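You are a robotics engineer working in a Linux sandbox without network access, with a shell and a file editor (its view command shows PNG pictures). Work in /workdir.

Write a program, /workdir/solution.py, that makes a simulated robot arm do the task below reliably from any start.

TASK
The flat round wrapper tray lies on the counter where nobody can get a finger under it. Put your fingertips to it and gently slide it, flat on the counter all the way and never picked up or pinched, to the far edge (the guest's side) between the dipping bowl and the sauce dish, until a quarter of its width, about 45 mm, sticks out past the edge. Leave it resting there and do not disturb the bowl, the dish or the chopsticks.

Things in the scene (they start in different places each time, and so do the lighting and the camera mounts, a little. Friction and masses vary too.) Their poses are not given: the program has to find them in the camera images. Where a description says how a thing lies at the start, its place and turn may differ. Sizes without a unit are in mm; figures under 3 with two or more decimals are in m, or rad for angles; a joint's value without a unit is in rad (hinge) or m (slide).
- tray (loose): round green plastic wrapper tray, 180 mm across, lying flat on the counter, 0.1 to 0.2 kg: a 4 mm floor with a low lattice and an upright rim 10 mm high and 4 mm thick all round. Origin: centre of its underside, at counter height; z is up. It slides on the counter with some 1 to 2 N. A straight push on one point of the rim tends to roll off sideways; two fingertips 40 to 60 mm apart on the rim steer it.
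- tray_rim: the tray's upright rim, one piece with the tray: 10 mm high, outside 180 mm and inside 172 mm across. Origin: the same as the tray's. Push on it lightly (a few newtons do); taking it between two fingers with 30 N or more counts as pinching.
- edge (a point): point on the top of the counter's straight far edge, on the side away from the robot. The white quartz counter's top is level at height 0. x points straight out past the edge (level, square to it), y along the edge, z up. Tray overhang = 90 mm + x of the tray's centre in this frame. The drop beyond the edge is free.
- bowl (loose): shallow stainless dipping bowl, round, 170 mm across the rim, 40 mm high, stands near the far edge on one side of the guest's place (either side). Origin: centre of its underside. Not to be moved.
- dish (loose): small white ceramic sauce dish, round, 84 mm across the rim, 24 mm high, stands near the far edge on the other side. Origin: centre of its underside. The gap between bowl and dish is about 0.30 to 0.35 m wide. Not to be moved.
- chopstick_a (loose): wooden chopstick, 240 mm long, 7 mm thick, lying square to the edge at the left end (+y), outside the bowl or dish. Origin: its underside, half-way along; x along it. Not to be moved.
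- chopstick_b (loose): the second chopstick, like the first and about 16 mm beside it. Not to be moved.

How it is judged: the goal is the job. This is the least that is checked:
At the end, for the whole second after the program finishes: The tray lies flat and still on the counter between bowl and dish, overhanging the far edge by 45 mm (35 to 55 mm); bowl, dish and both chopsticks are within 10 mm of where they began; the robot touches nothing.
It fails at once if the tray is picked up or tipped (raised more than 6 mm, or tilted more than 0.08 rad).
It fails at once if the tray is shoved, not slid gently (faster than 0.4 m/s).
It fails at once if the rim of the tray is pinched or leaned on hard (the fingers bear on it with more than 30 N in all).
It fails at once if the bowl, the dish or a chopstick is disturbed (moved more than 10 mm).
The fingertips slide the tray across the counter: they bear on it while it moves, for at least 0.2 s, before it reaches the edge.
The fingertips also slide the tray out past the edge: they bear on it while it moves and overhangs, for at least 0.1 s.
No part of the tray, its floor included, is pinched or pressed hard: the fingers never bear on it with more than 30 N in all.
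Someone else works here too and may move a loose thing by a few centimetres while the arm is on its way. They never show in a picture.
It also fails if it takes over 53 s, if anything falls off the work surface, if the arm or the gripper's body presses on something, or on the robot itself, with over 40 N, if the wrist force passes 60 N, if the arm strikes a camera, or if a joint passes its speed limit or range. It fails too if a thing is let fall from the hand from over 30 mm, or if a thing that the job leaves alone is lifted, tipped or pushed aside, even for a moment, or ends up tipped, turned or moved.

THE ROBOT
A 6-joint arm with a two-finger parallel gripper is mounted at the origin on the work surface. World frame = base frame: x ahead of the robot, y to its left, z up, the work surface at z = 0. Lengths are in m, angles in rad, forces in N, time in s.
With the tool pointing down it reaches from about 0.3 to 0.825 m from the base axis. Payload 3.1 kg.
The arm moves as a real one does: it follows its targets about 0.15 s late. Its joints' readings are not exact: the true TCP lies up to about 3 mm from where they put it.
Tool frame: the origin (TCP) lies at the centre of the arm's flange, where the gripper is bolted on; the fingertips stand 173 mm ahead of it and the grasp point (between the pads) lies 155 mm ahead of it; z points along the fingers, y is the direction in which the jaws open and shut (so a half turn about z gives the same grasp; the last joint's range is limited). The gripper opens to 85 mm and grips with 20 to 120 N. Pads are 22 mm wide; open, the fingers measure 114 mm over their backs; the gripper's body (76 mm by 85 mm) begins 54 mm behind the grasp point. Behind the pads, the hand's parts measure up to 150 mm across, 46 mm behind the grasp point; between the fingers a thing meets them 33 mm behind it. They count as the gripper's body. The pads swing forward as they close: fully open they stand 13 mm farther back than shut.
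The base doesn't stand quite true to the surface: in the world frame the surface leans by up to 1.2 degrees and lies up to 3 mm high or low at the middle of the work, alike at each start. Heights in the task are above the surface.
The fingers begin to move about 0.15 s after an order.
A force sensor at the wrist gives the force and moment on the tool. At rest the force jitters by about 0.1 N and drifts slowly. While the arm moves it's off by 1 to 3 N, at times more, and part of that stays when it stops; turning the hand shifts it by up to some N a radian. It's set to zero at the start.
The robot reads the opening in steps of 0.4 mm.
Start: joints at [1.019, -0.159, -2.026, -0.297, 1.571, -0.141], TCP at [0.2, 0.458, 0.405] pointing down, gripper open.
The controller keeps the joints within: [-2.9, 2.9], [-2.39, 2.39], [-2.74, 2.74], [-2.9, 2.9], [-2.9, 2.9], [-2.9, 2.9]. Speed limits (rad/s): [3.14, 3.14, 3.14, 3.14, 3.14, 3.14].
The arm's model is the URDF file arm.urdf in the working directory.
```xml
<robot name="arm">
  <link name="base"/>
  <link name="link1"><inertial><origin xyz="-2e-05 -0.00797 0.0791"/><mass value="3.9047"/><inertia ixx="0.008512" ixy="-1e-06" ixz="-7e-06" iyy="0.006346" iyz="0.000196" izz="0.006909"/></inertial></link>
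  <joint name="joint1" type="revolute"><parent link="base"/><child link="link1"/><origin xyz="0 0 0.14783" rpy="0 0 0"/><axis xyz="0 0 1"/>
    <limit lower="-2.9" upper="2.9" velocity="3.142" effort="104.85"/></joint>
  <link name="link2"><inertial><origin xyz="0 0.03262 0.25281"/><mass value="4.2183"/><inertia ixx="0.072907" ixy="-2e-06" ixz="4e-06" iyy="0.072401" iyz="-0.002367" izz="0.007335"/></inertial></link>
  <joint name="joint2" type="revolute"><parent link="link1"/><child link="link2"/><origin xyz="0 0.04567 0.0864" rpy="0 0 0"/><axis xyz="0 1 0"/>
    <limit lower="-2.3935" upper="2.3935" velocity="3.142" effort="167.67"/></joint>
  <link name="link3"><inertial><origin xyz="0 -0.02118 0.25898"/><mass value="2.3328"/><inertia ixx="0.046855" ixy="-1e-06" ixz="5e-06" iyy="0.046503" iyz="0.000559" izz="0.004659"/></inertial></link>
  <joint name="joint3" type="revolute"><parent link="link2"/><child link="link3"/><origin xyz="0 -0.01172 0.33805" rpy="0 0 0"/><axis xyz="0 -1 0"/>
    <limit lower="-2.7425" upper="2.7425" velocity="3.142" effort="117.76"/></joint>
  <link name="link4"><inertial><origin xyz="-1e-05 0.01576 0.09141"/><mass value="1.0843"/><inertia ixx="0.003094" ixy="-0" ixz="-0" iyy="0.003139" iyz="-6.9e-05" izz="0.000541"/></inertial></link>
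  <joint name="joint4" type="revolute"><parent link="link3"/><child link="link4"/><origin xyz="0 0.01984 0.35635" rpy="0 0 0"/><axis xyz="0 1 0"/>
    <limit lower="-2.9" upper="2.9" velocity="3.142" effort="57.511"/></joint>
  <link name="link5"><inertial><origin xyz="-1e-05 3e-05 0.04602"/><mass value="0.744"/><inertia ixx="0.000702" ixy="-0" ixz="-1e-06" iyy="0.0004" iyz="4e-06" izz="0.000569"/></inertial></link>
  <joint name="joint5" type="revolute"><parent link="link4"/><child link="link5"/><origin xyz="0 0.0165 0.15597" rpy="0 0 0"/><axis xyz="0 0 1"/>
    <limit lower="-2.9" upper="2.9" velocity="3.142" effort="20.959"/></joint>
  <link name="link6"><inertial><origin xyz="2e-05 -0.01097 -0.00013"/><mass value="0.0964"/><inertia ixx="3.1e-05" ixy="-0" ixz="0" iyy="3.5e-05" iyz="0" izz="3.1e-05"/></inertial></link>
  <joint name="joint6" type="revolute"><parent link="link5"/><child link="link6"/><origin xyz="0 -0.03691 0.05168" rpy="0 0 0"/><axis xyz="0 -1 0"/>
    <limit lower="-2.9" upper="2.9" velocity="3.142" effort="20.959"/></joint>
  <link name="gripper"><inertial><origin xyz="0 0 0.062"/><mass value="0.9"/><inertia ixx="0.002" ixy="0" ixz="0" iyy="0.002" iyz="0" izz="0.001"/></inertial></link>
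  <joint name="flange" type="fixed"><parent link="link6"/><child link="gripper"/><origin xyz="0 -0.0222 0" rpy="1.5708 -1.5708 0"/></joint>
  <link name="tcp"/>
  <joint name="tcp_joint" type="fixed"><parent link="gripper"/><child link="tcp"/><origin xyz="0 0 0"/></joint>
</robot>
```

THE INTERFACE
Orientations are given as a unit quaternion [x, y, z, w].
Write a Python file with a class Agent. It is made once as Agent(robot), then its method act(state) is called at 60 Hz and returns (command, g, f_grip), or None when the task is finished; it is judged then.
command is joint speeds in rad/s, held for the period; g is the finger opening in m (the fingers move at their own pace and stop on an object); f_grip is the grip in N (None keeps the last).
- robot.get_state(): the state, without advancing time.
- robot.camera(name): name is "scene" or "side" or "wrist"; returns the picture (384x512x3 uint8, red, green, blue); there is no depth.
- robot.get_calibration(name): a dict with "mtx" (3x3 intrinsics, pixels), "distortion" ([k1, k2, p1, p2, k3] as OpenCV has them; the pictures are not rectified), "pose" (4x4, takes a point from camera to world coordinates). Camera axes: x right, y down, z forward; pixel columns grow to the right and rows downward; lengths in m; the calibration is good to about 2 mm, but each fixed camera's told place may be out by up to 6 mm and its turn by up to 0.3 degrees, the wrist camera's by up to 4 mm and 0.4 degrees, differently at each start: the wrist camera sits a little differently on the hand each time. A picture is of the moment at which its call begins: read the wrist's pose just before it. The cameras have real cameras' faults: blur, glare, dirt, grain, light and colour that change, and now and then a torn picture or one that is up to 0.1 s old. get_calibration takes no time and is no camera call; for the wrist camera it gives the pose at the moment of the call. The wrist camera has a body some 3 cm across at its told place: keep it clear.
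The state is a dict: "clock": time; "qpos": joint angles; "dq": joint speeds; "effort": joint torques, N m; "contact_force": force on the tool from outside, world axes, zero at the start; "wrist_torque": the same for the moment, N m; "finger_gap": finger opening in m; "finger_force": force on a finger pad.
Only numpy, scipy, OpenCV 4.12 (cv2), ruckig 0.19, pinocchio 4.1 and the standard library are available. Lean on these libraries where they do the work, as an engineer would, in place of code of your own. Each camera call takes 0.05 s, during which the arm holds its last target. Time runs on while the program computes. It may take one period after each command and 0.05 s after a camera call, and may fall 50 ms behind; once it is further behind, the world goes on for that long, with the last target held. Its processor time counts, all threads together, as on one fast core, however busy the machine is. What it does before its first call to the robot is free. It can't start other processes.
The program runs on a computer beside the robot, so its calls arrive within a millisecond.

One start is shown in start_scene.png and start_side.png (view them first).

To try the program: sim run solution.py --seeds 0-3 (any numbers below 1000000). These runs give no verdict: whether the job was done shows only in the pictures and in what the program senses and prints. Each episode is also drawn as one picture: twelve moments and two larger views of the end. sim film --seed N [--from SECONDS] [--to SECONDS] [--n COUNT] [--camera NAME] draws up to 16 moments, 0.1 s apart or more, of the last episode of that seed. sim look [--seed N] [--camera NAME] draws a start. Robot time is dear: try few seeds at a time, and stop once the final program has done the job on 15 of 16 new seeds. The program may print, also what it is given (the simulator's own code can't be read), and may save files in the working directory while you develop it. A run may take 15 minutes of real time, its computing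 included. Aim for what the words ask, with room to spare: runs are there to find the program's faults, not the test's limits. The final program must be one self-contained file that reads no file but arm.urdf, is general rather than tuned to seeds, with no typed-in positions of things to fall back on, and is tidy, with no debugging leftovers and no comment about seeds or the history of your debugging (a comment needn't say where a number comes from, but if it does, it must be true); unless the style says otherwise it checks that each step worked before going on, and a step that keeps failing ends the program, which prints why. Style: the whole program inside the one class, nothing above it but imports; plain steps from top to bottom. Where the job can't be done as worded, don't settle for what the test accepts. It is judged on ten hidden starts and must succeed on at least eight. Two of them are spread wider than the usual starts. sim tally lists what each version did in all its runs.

View /workdir/start_scene.png

View /workdir/start_side.png

```bash
cd /workdir; ls -la; cat arm.urdf | head -80; sim --help; nproc
```

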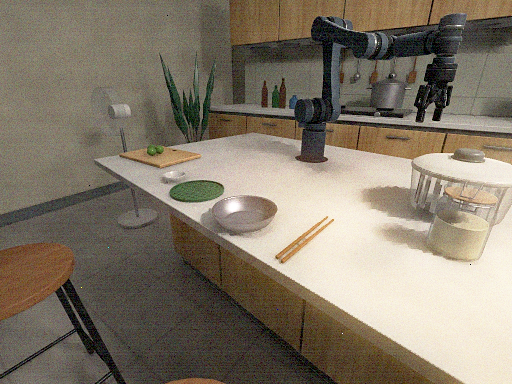

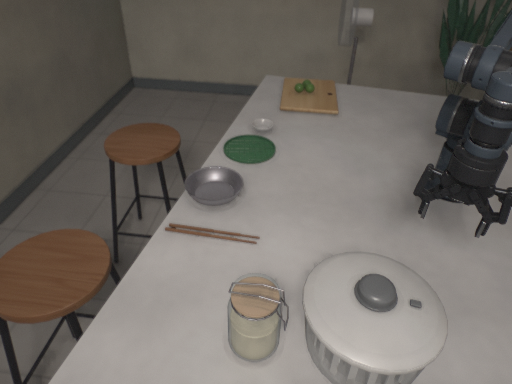

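```text
total 668
drwxr-xr-x  3 agent agent   4096 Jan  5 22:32 .
drwxr-xr-x 23 root  root    4096 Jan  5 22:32 ..
-rw-r--r--  1 agent agent   3039 Jan  1  1970 arm.urdf
drwxr-xr-x  2 agent agent   4096 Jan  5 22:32 pics
-rw-r--r--  1 agent agent 424824 Jan  1  1970 start_scene.png
-rw-r--r--  1 agent agent 240138 Jan  1  1970 start_side.png
<robot name="arm">
  <link name="base"/>
  <link name="link1"><inertial><origin xyz="-2e-05 -0.00797 0.0791"/><mass value="3.9047"/><inertia ixx="0.008512" ixy="-1e-06" ixz="-7e-06" iyy="0.006346" iyz="0.000196" izz="0.006909"/></inertial></link>
  <joint name="joint1" type="revolute"><parent link="base"/><child link="link1"/><origin xyz="0 0 0.14783" rpy="0 0 0"/><axis xyz="0 0 1"/>
    <limit lower="-2.9" upper="2.9" velocity="3.142" effort="104.85"/></joint>
  <link name="link2"><inertial><origin xyz="0 0.03262 0.25281"/><mass value="4.2183"/><inertia ixx="0.072907" ixy="-2e-06" ixz="4e-06" iyy="0.072401" iyz="-0.002367" izz="0.007335"/></inertial></link>
  <joint name="joint2" type="revolute"><parent link="link1"/><child link="link2"/><origin xyz="0 0.04567 0.0864" rpy="0 0 0"/><axis xyz="0 1 0"/>
    <limit lower="-2.3935" upper="2.3935" velocity="3.142" effort="167.67"/></joint>
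  <link name="link3"><inertial><origin xyz="0 -0.02118 0.25898"/><mass value="2.3328"/><inertia ixx="0.046855" ixy="-1e-06" ixz="5e-06" iyy="0.046503" iyz="0.000559" izz="0.004659"/></inertial></link>
  <joint name="joint3" type="revolute"><parent link="link2"/><child link="link3"/><origin xyz="0 -0.01172 0.33805" rpy="0 0 0"/><axis xyz="0 -1 0"/>
    <limit lower="-2.7425" upper="2.7425" velocity="3.142" effort="117.76"/></joint>
  <link name="link4"><inertial><origin xyz="-1e-05 0.01576 0.09141"/><mass value="1.0843"/><inertia ixx="0.003094" ixy="-0" ixz="-0" iyy="0.003139" iyz="-6.9e-05" izz="0.000541"/></inertial></link>
  <joint name="joint4" type="revolute"><parent link="link3"/><child link="link4"/><origin xyz="0 0.01984 0.35635" rpy="0 0 0"/><axis xyz="0 1 0"/>
    <limit lower="-2.9" upper="2.9" velocity="3.142" effort="57.511"/></joint>
  <link name="link5"><inertial><origin xyz="-1e-05 3e-05 0.04602"/><mass value="0.744"/><inertia ixx="0.000702" ixy="-0" ixz="-1e-06" iyy="0.0004" iyz="4e-06" izz="0.000569"/></inertial></link>
  <joint name="joint5" type="revolute"><parent link="link4"/><child link="link5"/><origin xyz="0 0.0165 0.15597" rpy="0 0 0"/><axis xyz="0 0 1"/>
    <limit lower="-2.9" upper="2.9" velocity="3.142" effort="20.959"/></joint>
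  <link name="link6"><inertial><origin xyz="2e-05 -0.01097 -0.00013"/><mass value="0.0964"/><inertia ixx="3.1e-05" ixy="-0" ixz="0" iyy="3.5e-05" iyz="0" izz="3.1e-05"/></inertial></link>
  <joint name="joint6" type="revolute"><parent link="link5"/><child link="link6"/><origin xyz="0 -0.03691 0.05168" rpy="0 0 0"/><axis xyz="0 -1 0"/>
    <limit lower="-2.9" upper="2.9" velocity="3.142" effort="20.959"/></joint>
  <link name="gripper"><inertial><origin xyz="0 0 0.062"/><mass value="0.9"/><inertia ixx="0.002" ixy="0" ixz="0" iyy="0.002" iyz="0" izz="0.001"/></inertial></link>
  <joint name="flange" type="fixed"><parent link="link6"/><child link="gripper"/><origin xyz="0 -0.0222 0" rpy="1.5708 -1.5708 0"/></joint>
  <link name="tcp"/>
  <joint name="tcp_joint" type="fixed"><parent link="gripper"/><child link="tcp"/><origin xyz="0 0 0"/></joint>
</robot>usage: sim [-h] {run,look,film,tally} ...

positional arguments:
  {run,look,film,tally}

options:
  -h, --help            show this help message and exit
4
```

```bash
cd /workdir; for c in run look film tally; do sim $c --help; done; for s in 1 2 3 4 5 6; do sim look --seed $s; done; ls pics; python3 -c "import matplotlib; print('mpl')"
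```

```text
usage: sim run [-h] [--seeds SEEDS] [--film] program

positional arguments:
  program

options:
  -h, --help     show this help message and exit
  --seeds SEEDS
  --film
usage: sim look [-h] [--seed SEED] [--camera CAMERA]

options:
  -h, --help       show this help message and exit
  --seed SEED
  --camera CAMERA
usage: sim film [-h] [--seed SEED] [--from START] [--to STOP] [--n N]
                [--camera CAMERA]

options:
  -h, --help       show this help message and exit
  --seed SEED
  --from START
  --to STOP
  --n N
  --camera CAMERA
usage: sim tally [-h] [program]

positional arguments:
  program

options:
  -h, --help  show this help message and exit
picture: /workdir/pics/look_1.png
picture: /workdir/pics/look_2.png
picture: /workdir/pics/look_3.png
picture: /workdir/pics/look_4.png
picture: /workdir/pics/look_5.png
picture: /workdir/pics/look_6.png
look_1.png
look_2.png
look_3.png
look_4.png
look_5.png
look_6.png
Traceback (most recent call last):
  File "<string>", line 1, in <module>
    import matplotlib; print('mpl')
    ^^^^^^^^^^^^^^^^^
ModuleNotFoundError: No module named 'matplotlib'
```

```bash
cd /workdir; python3 -c "
import cv2,numpy as np
im=[cv2.imread(f'pics/look_{i}.png') for i in range(1,7)]
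print(im[0].shape)
cv2.imwrite('pics/m.png',np.vstack([np.hstack(im[i:i+2]) for i in (0,2,4)]) if im[0].shape[1]<1100 else np.vstack(im))"
```

View /workdir/pics/m.png

```text
(384, 512, 3)
```

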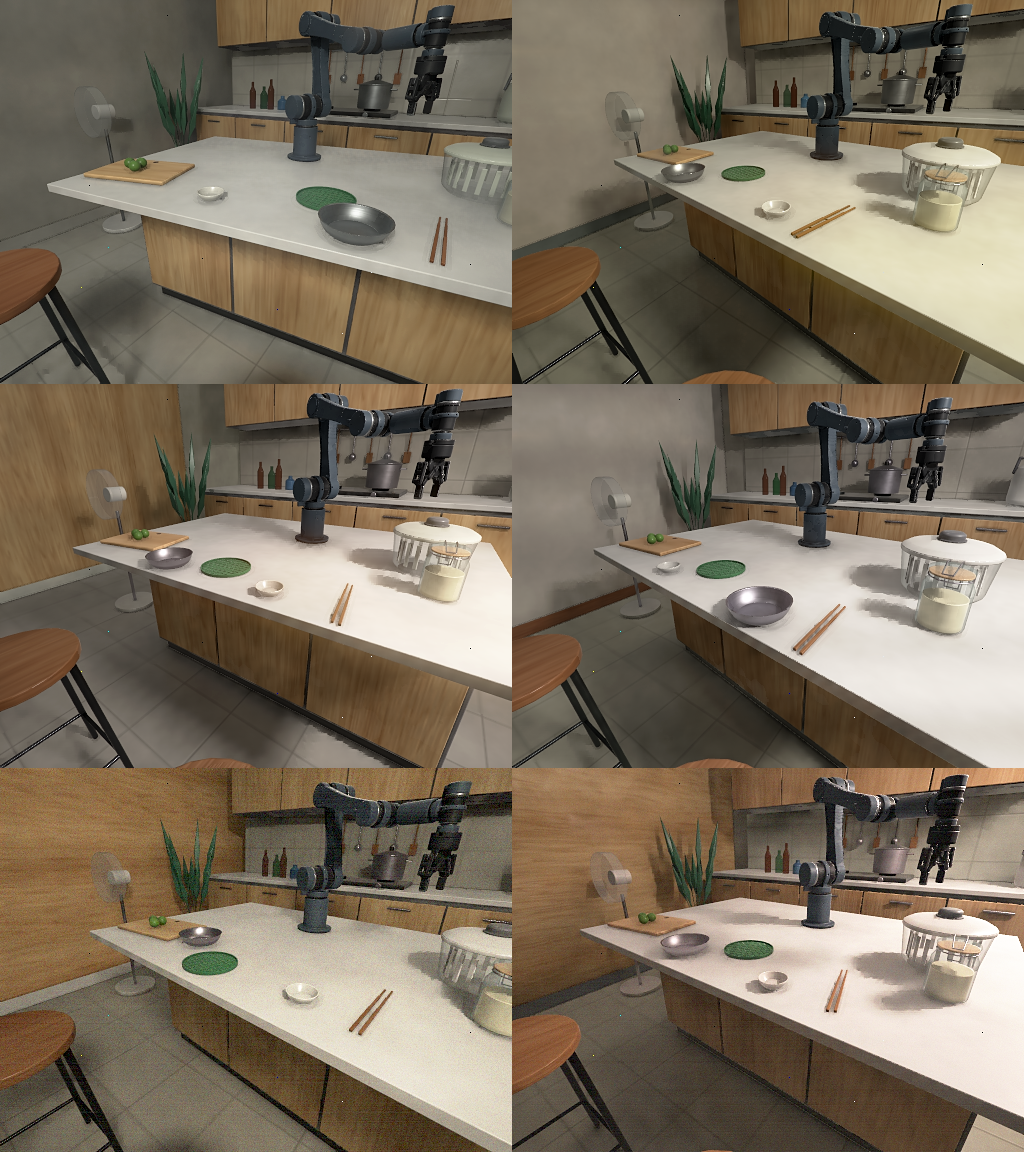

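```bash
cd /workdir; mkdir -p data; cat > probe0.py <<'E'
import numpy as np, cv2
class Agent:
    def __init__(s, robot):
        s.r=robot
    def act(s, st):
        np.set_printoptions(precision=4,suppress=True)
        print(st)
        for n in ('scene','side','wrist'):
            print(n,s.r.get_calibration(n))
            cv2.imwrite(f'data/p0_{n}.png',s.r.camera(n)[...,::-1])
        return None
E
sim run probe0.py --seeds 5; python3 -c "
import pinocchio as pin,numpy as np
np.set_printoptions(precision=4,suppress=True)
m=pin.buildModelFromUrdf('arm.urdf');d=m.createData()
pin.framesForwardKinematics(m,d,np.array([1.019, -0.159, -2.026, -0.297, 1.571, -0.141]));print(d.oMf[m.getFrameId('tcp')])
import cv2
cv2.imwrite('pics/m.png',np.hstack([cv2.imread(f'data/p0_{n}.png') for n in ('scene','side','wrist')]))"
```

View /workdir/pics/m.png

```text
seed 5: ran (1.45 s)
  peaks (forces smoothed over 0.04 s; joint_speed as a share of its limit): {'wrist_N': 1.3, 'joint_speed': 0.01}
  printed:
    {'clock': 0.0, 'qpos': array([ 1.0147, -0.1533, -2.0328, -0.2895,  1.5715, -0.141 ]), 'dq': array([ 0.0008,  0.0288, -0.0256,  0.0129,  0.0033,  0.    ]), 'effort': array([  0.1816, -14.0342,  18.2023,  -4.4374,   0.0054,   0.003 ]), 'contact_force': array([0., 0., 0.]), 'wrist_torque': array([-0.0085, -0.003 , -0.0007]), 'finger_force': 0.0, 'finger_gap': 0.08551099999999999}
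    scene {'mtx': array([[264.2133,   0.    , 255.5   ],
           [  0.    , 264.2133, 191.5   ],
           [  0.    ,   0.    ,   1.    ]]), 'distortion': array([-0.0033,  0.0014,  0.    ,  0.    ,  0.    ]), 'pose': array([[-0.5922,  0.2957, -0.7495,  1.1866],
           [ 0.8057,  0.2239, -0.5483,  0.5101],
           [ 0.0057, -0.9287, -0.3709,  0.3387],
           [ 0.    ,  0.    ,  0.    ,  1.    ]])}
    side {'mtx': array([[391.672,   0.   , 253.028],
           [  0.   , 391.672, 173.652],
           [  0.   ,   0.   ,   1.   ]]), 'distortion': array([0., 0., 0., 0., 0.]), 'pose': array([[-0.9962, -0.0189,  0.0846,  0.4765],
           [-0.0814,  0.5396, -0.838 ,  1.0395],
           [-0.0299, -0.8417, -0.5391,  0.6761],
           [ 0.    ,  0.    ,  0.    ,  1.    ]])}
    wrist {'mtx': array([[345.92,   0.  , 256.3 ],
           [  0.  , 345.76, 191.82],
           [  0.  ,   0.  ,   1.  ]]), 'distortion': array([-0.028 ,  0.0185,  0.    ,  0.    ,  0.    ]), 'pose': array([[ 0.9151, -0.3805, -0.1338,  0.2527],
           [-0.4033, -0.8664, -0.2943,  0.52  ],
           [-0.004 ,  0.3233, -0.9463,  0.3642],
           [ 0.    ,  0.    ,  0.    ,  1.    ]])}
1 run
  R =
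    0.399343     0.916802  0.000240636
    0.916801    -0.399343  0.000786375
 0.000817046 -9.34177e-05           -1
  p = 0.199622 0.458392 0.405056
```

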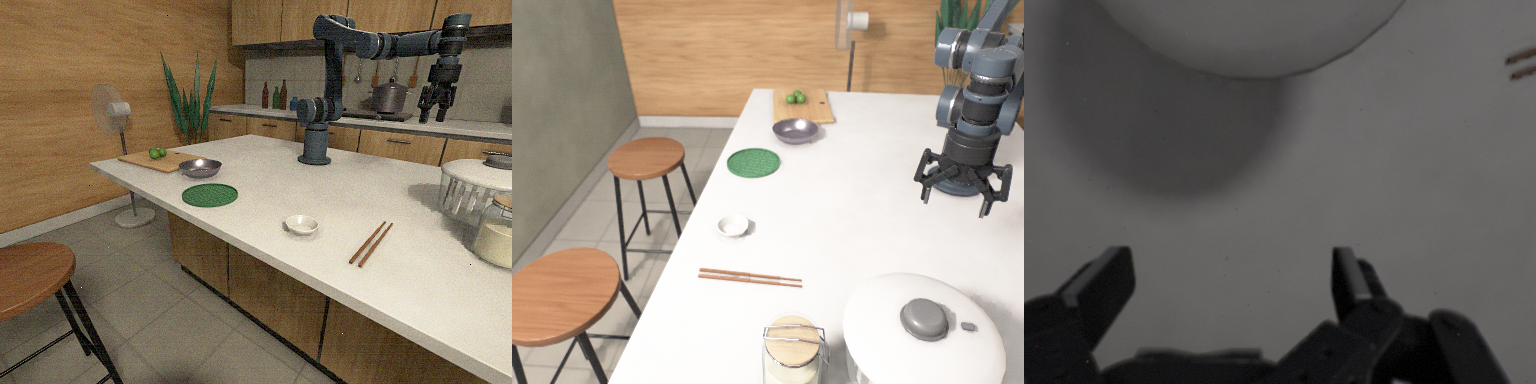

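```bash
cd /workdir; cat > probe1.py <<'E'
import numpy as np, cv2, pinocchio as pin, pickle, time
from ruckig import Ruckig, InputParameter, Trajectory
from scipy.spatial.transform import Rotation as Ro
class Agent:
    def __init__(s, robot):
        s.m=pin.buildModelFromUrdf('arm.urdf');s.d=s.m.createData();s.f=s.m.getFrameId('tcp')
        s.r=robot; s.g=s.run()
    def act(s, st):
        s.st=st
        v=next(s.g,None)
        return None if v is None else (v,0.085,20)
    def fk(s,q):
        pin.framesForwardKinematics(s.m,s.d,q);return s.d.oMf[s.f].copy()
    def ik(s,T,q):
        q=q.copy()
        for i in range(100):
            e=pin.log6(s.fk(q).actInv(T)).vector
            if np.linalg.norm(e)<1e-6:break
            J=pin.computeFrameJacobian(s.m,s.d,q,s.f)
            dq=np.linalg.solve(J.T@J+1e-6*np.eye(6),J.T@e); q+=dq*min(1,0.3/np.abs(dq).max())
        return q
    def go(s,q):
        i=InputParameter(6);i.current_position=s.q;i.target_position=q;i.max_velocity=[1.2]*6;i.max_acceleration=[2.5]*6;i.max_jerk=[12]*6
        t=Trajectory(6);Ruckig(6).calculate(i,t)
        for k in range(int(t.duration*60)+30):
            n=np.array(t.at_time(min(t.duration,(k+1)/60))[0]);v=(n-s.q)*60;s.q=n;yield v
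    def shot(s,n):
        c=s.r.get_calibration(n);return dict(c,name=n,img=s.r.camera(n),q=s.st['qpos'])
    def run(s):
        s.q=s.st['qpos'].copy();D=[s.shot('scene'),s.shot('side')]
        R=Ro.from_euler('y',-0.33).as_matrix()@np.diag([1.,-1,-1])
        q=s.ik(pin.SE3(R,np.array([0.40,0.0,0.66])),s.q);print(q)
        yield from s.go(q)
        print(s.st['qpos']-q,s.st['clock'],s.st['contact_force'])
        for n in('scene','side','wrist','wrist','wrist'):
            D.append(s.shot(n)); yield np.zeros(6)
        pickle.dump(D,open(f'data/s_{abs(hash(float(D[0]["pose"][0,3])))%100000}.pk','wb'));print(abs(hash(float(D[0]["pose"][0,3])))%100000)
E
sim run probe1.py --seeds 0-7; python3 -c "
import cv2,numpy as np,pickle,glob
fs=sorted(glob.glob('data/s_*'));print(fs)
im=[pickle.load(open(f,'rb'))[4]['img'][...,::-1] for f in fs]+[np.zeros((384,512,3),'uint8')]
cv2.imwrite('pics/m.png',np.vstack([np.hstack(im[i:i+3]) for i in (0,3,6)]))"
```

View /workdir/pics/m.png

```text
seed 0: ran (3.92 s)
  peaks (forces smoothed over 0.04 s; joint_speed as a share of its limit): {'wrist_N': 3.11, 'joint_speed': 0.4}
  printed:
    [-0.18562649 -0.48982061 -1.7256698   0.01022235  1.63063452 -0.17582496]
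    [ 0.00457991 -0.00492997  0.00605732 -0.00717145 -0.00115258  0.00011111] 2.2833 [ 4.81177669 -4.54305073  1.45501529]
    71169
seed 1: ran (3.92 s)
  peaks (forces smoothed over 0.04 s; joint_speed as a share of its limit): {'wrist_N': 3.11, 'joint_speed': 0.4}
  printed:
    [-0.18562649 -0.48982061 -1.7256698   0.01022235  1.63063452 -0.17582496]
    [ 0.0045802  -0.00492906  0.00605765 -0.00716894 -0.00115474  0.00010914] 2.2833 [-5.02553639 -0.27623588 -1.46357972]
    13089
seed 2: ran (3.92 s)
  peaks (forces smoothed over 0.04 s; joint_speed as a share of its limit): {'wrist_N': 3.11, 'joint_speed': 0.4}
  printed:
    [-0.18562649 -0.48982061 -1.7256698   0.01022235  1.63063452 -0.17582496]
    [ 0.0045755  -0.00492755  0.00605893 -0.00717516 -0.00115381  0.00010854] 2.2833 [-1.31007335 -1.06338508 -0.64275557]
    92897
seed 3: ran (3.92 s)
  peaks (forces smoothed over 0.04 s; joint_speed as a share of its limit): {'wrist_N': 3.11, 'joint_speed': 0.4}
  printed:
    [-0.18562649 -0.48982061 -1.7256698   0.01022235  1.63063452 -0.17582496]
    [ 0.00457714 -0.00492803  0.00606026 -0.00717024 -0.0011554   0.00011153] 2.2833 [ 0.43759909 -1.37303    -0.43711434]
    40129
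seed 4: ran (3.92 s)
  peaks (forces smoothed over 0.04 s; joint_speed as a share of its limit): {'wrist_N': 3.12, 'joint_speed': 0.4}
  printed:
    [-0.18562649 -0.48982061 -1.7256698   0.01022235  1.63063452 -0.17582496]
    [ 0.00457904 -0.00492887  0.00605892 -0.00717206 -0.00115644  0.0001102 ] 2.2833 [-0.31085027  3.3285044  -1.65375761]
    129
seed 5: ran (3.92 s)
  peaks (forces smoothed over 0.04 s; joint_speed as a share of its limit): {'wrist_N': 3.11, 'joint_speed': 0.4}
  printed:
    [-0.18562649 -0.48982061 -1.7256698   0.01022235  1.63063452 -0.17582496]
    [ 0.00457765 -0.00492807  0.00605942 -0.00717102 -0.0011566   0.00011151] 2.2833 [ 0.84943703 -0.78351223 -0.37876122]
    10145
seed 6: ran (3.92 s)
  peaks (forces smoothed over 0.04 s; joint_speed as a share of its limit): {'wrist_N': 3.11, 'joint_speed': 0.4}
  printed:
    [-0.18562649 -0.48982061 -1.7256698   0.01022235  1.63063452 -0.17582496]
    [ 0.00458002 -0.00492661  0.0060587  -0.00717202 -0.00115374  0.00010845] 2.2833 [ 2.56123857 -3.22413822  0.80605482]
    90113
seed 7: ran (3.92 s)
  peaks (forces smoothed over 0.04 s; joint_speed as a share of its limit): {'wrist_N': 3.12, 'joint_speed': 0.4}
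  printed:
    [-0.18562649 -0.48982061 -1.7256698   0.01022235  1.63063452 -0.17582496]
    [ 0.00457874 -0.00492983  0.00605818 -0.00716901 -0.00115576  0.00011018] 2.2833 [-0.87028182 -2.31163999 -0.26990612]
    1633
seed 0 drawn, picture: /workdir/pics/film_9_0.png
seed 1 drawn, picture: /workdir/pics/film_9_1.png
seed 2 drawn, picture: /workdir/pics/film_9_2.png
seed 3 drawn, picture: /workdir/pics/film_9_3.png
seed 4 drawn, picture: /workdir/pics/film_9_4.png
seed 5 drawn, picture: /workdir/pics/film_9_5.png
seed 6 drawn, picture: /workdir/pics/film_9_6.png
seed 7 drawn, picture: /workdir/pics/film_9_7.png
8 run
['data/s_10145.pk', 'data/s_129.pk', 'data/s_13089.pk', 'data/s_1633.pk', 'data/s_40129.pk', 'data/s_71169.pk', 'data/s_90113.pk', 'data/s_92897.pk']
```

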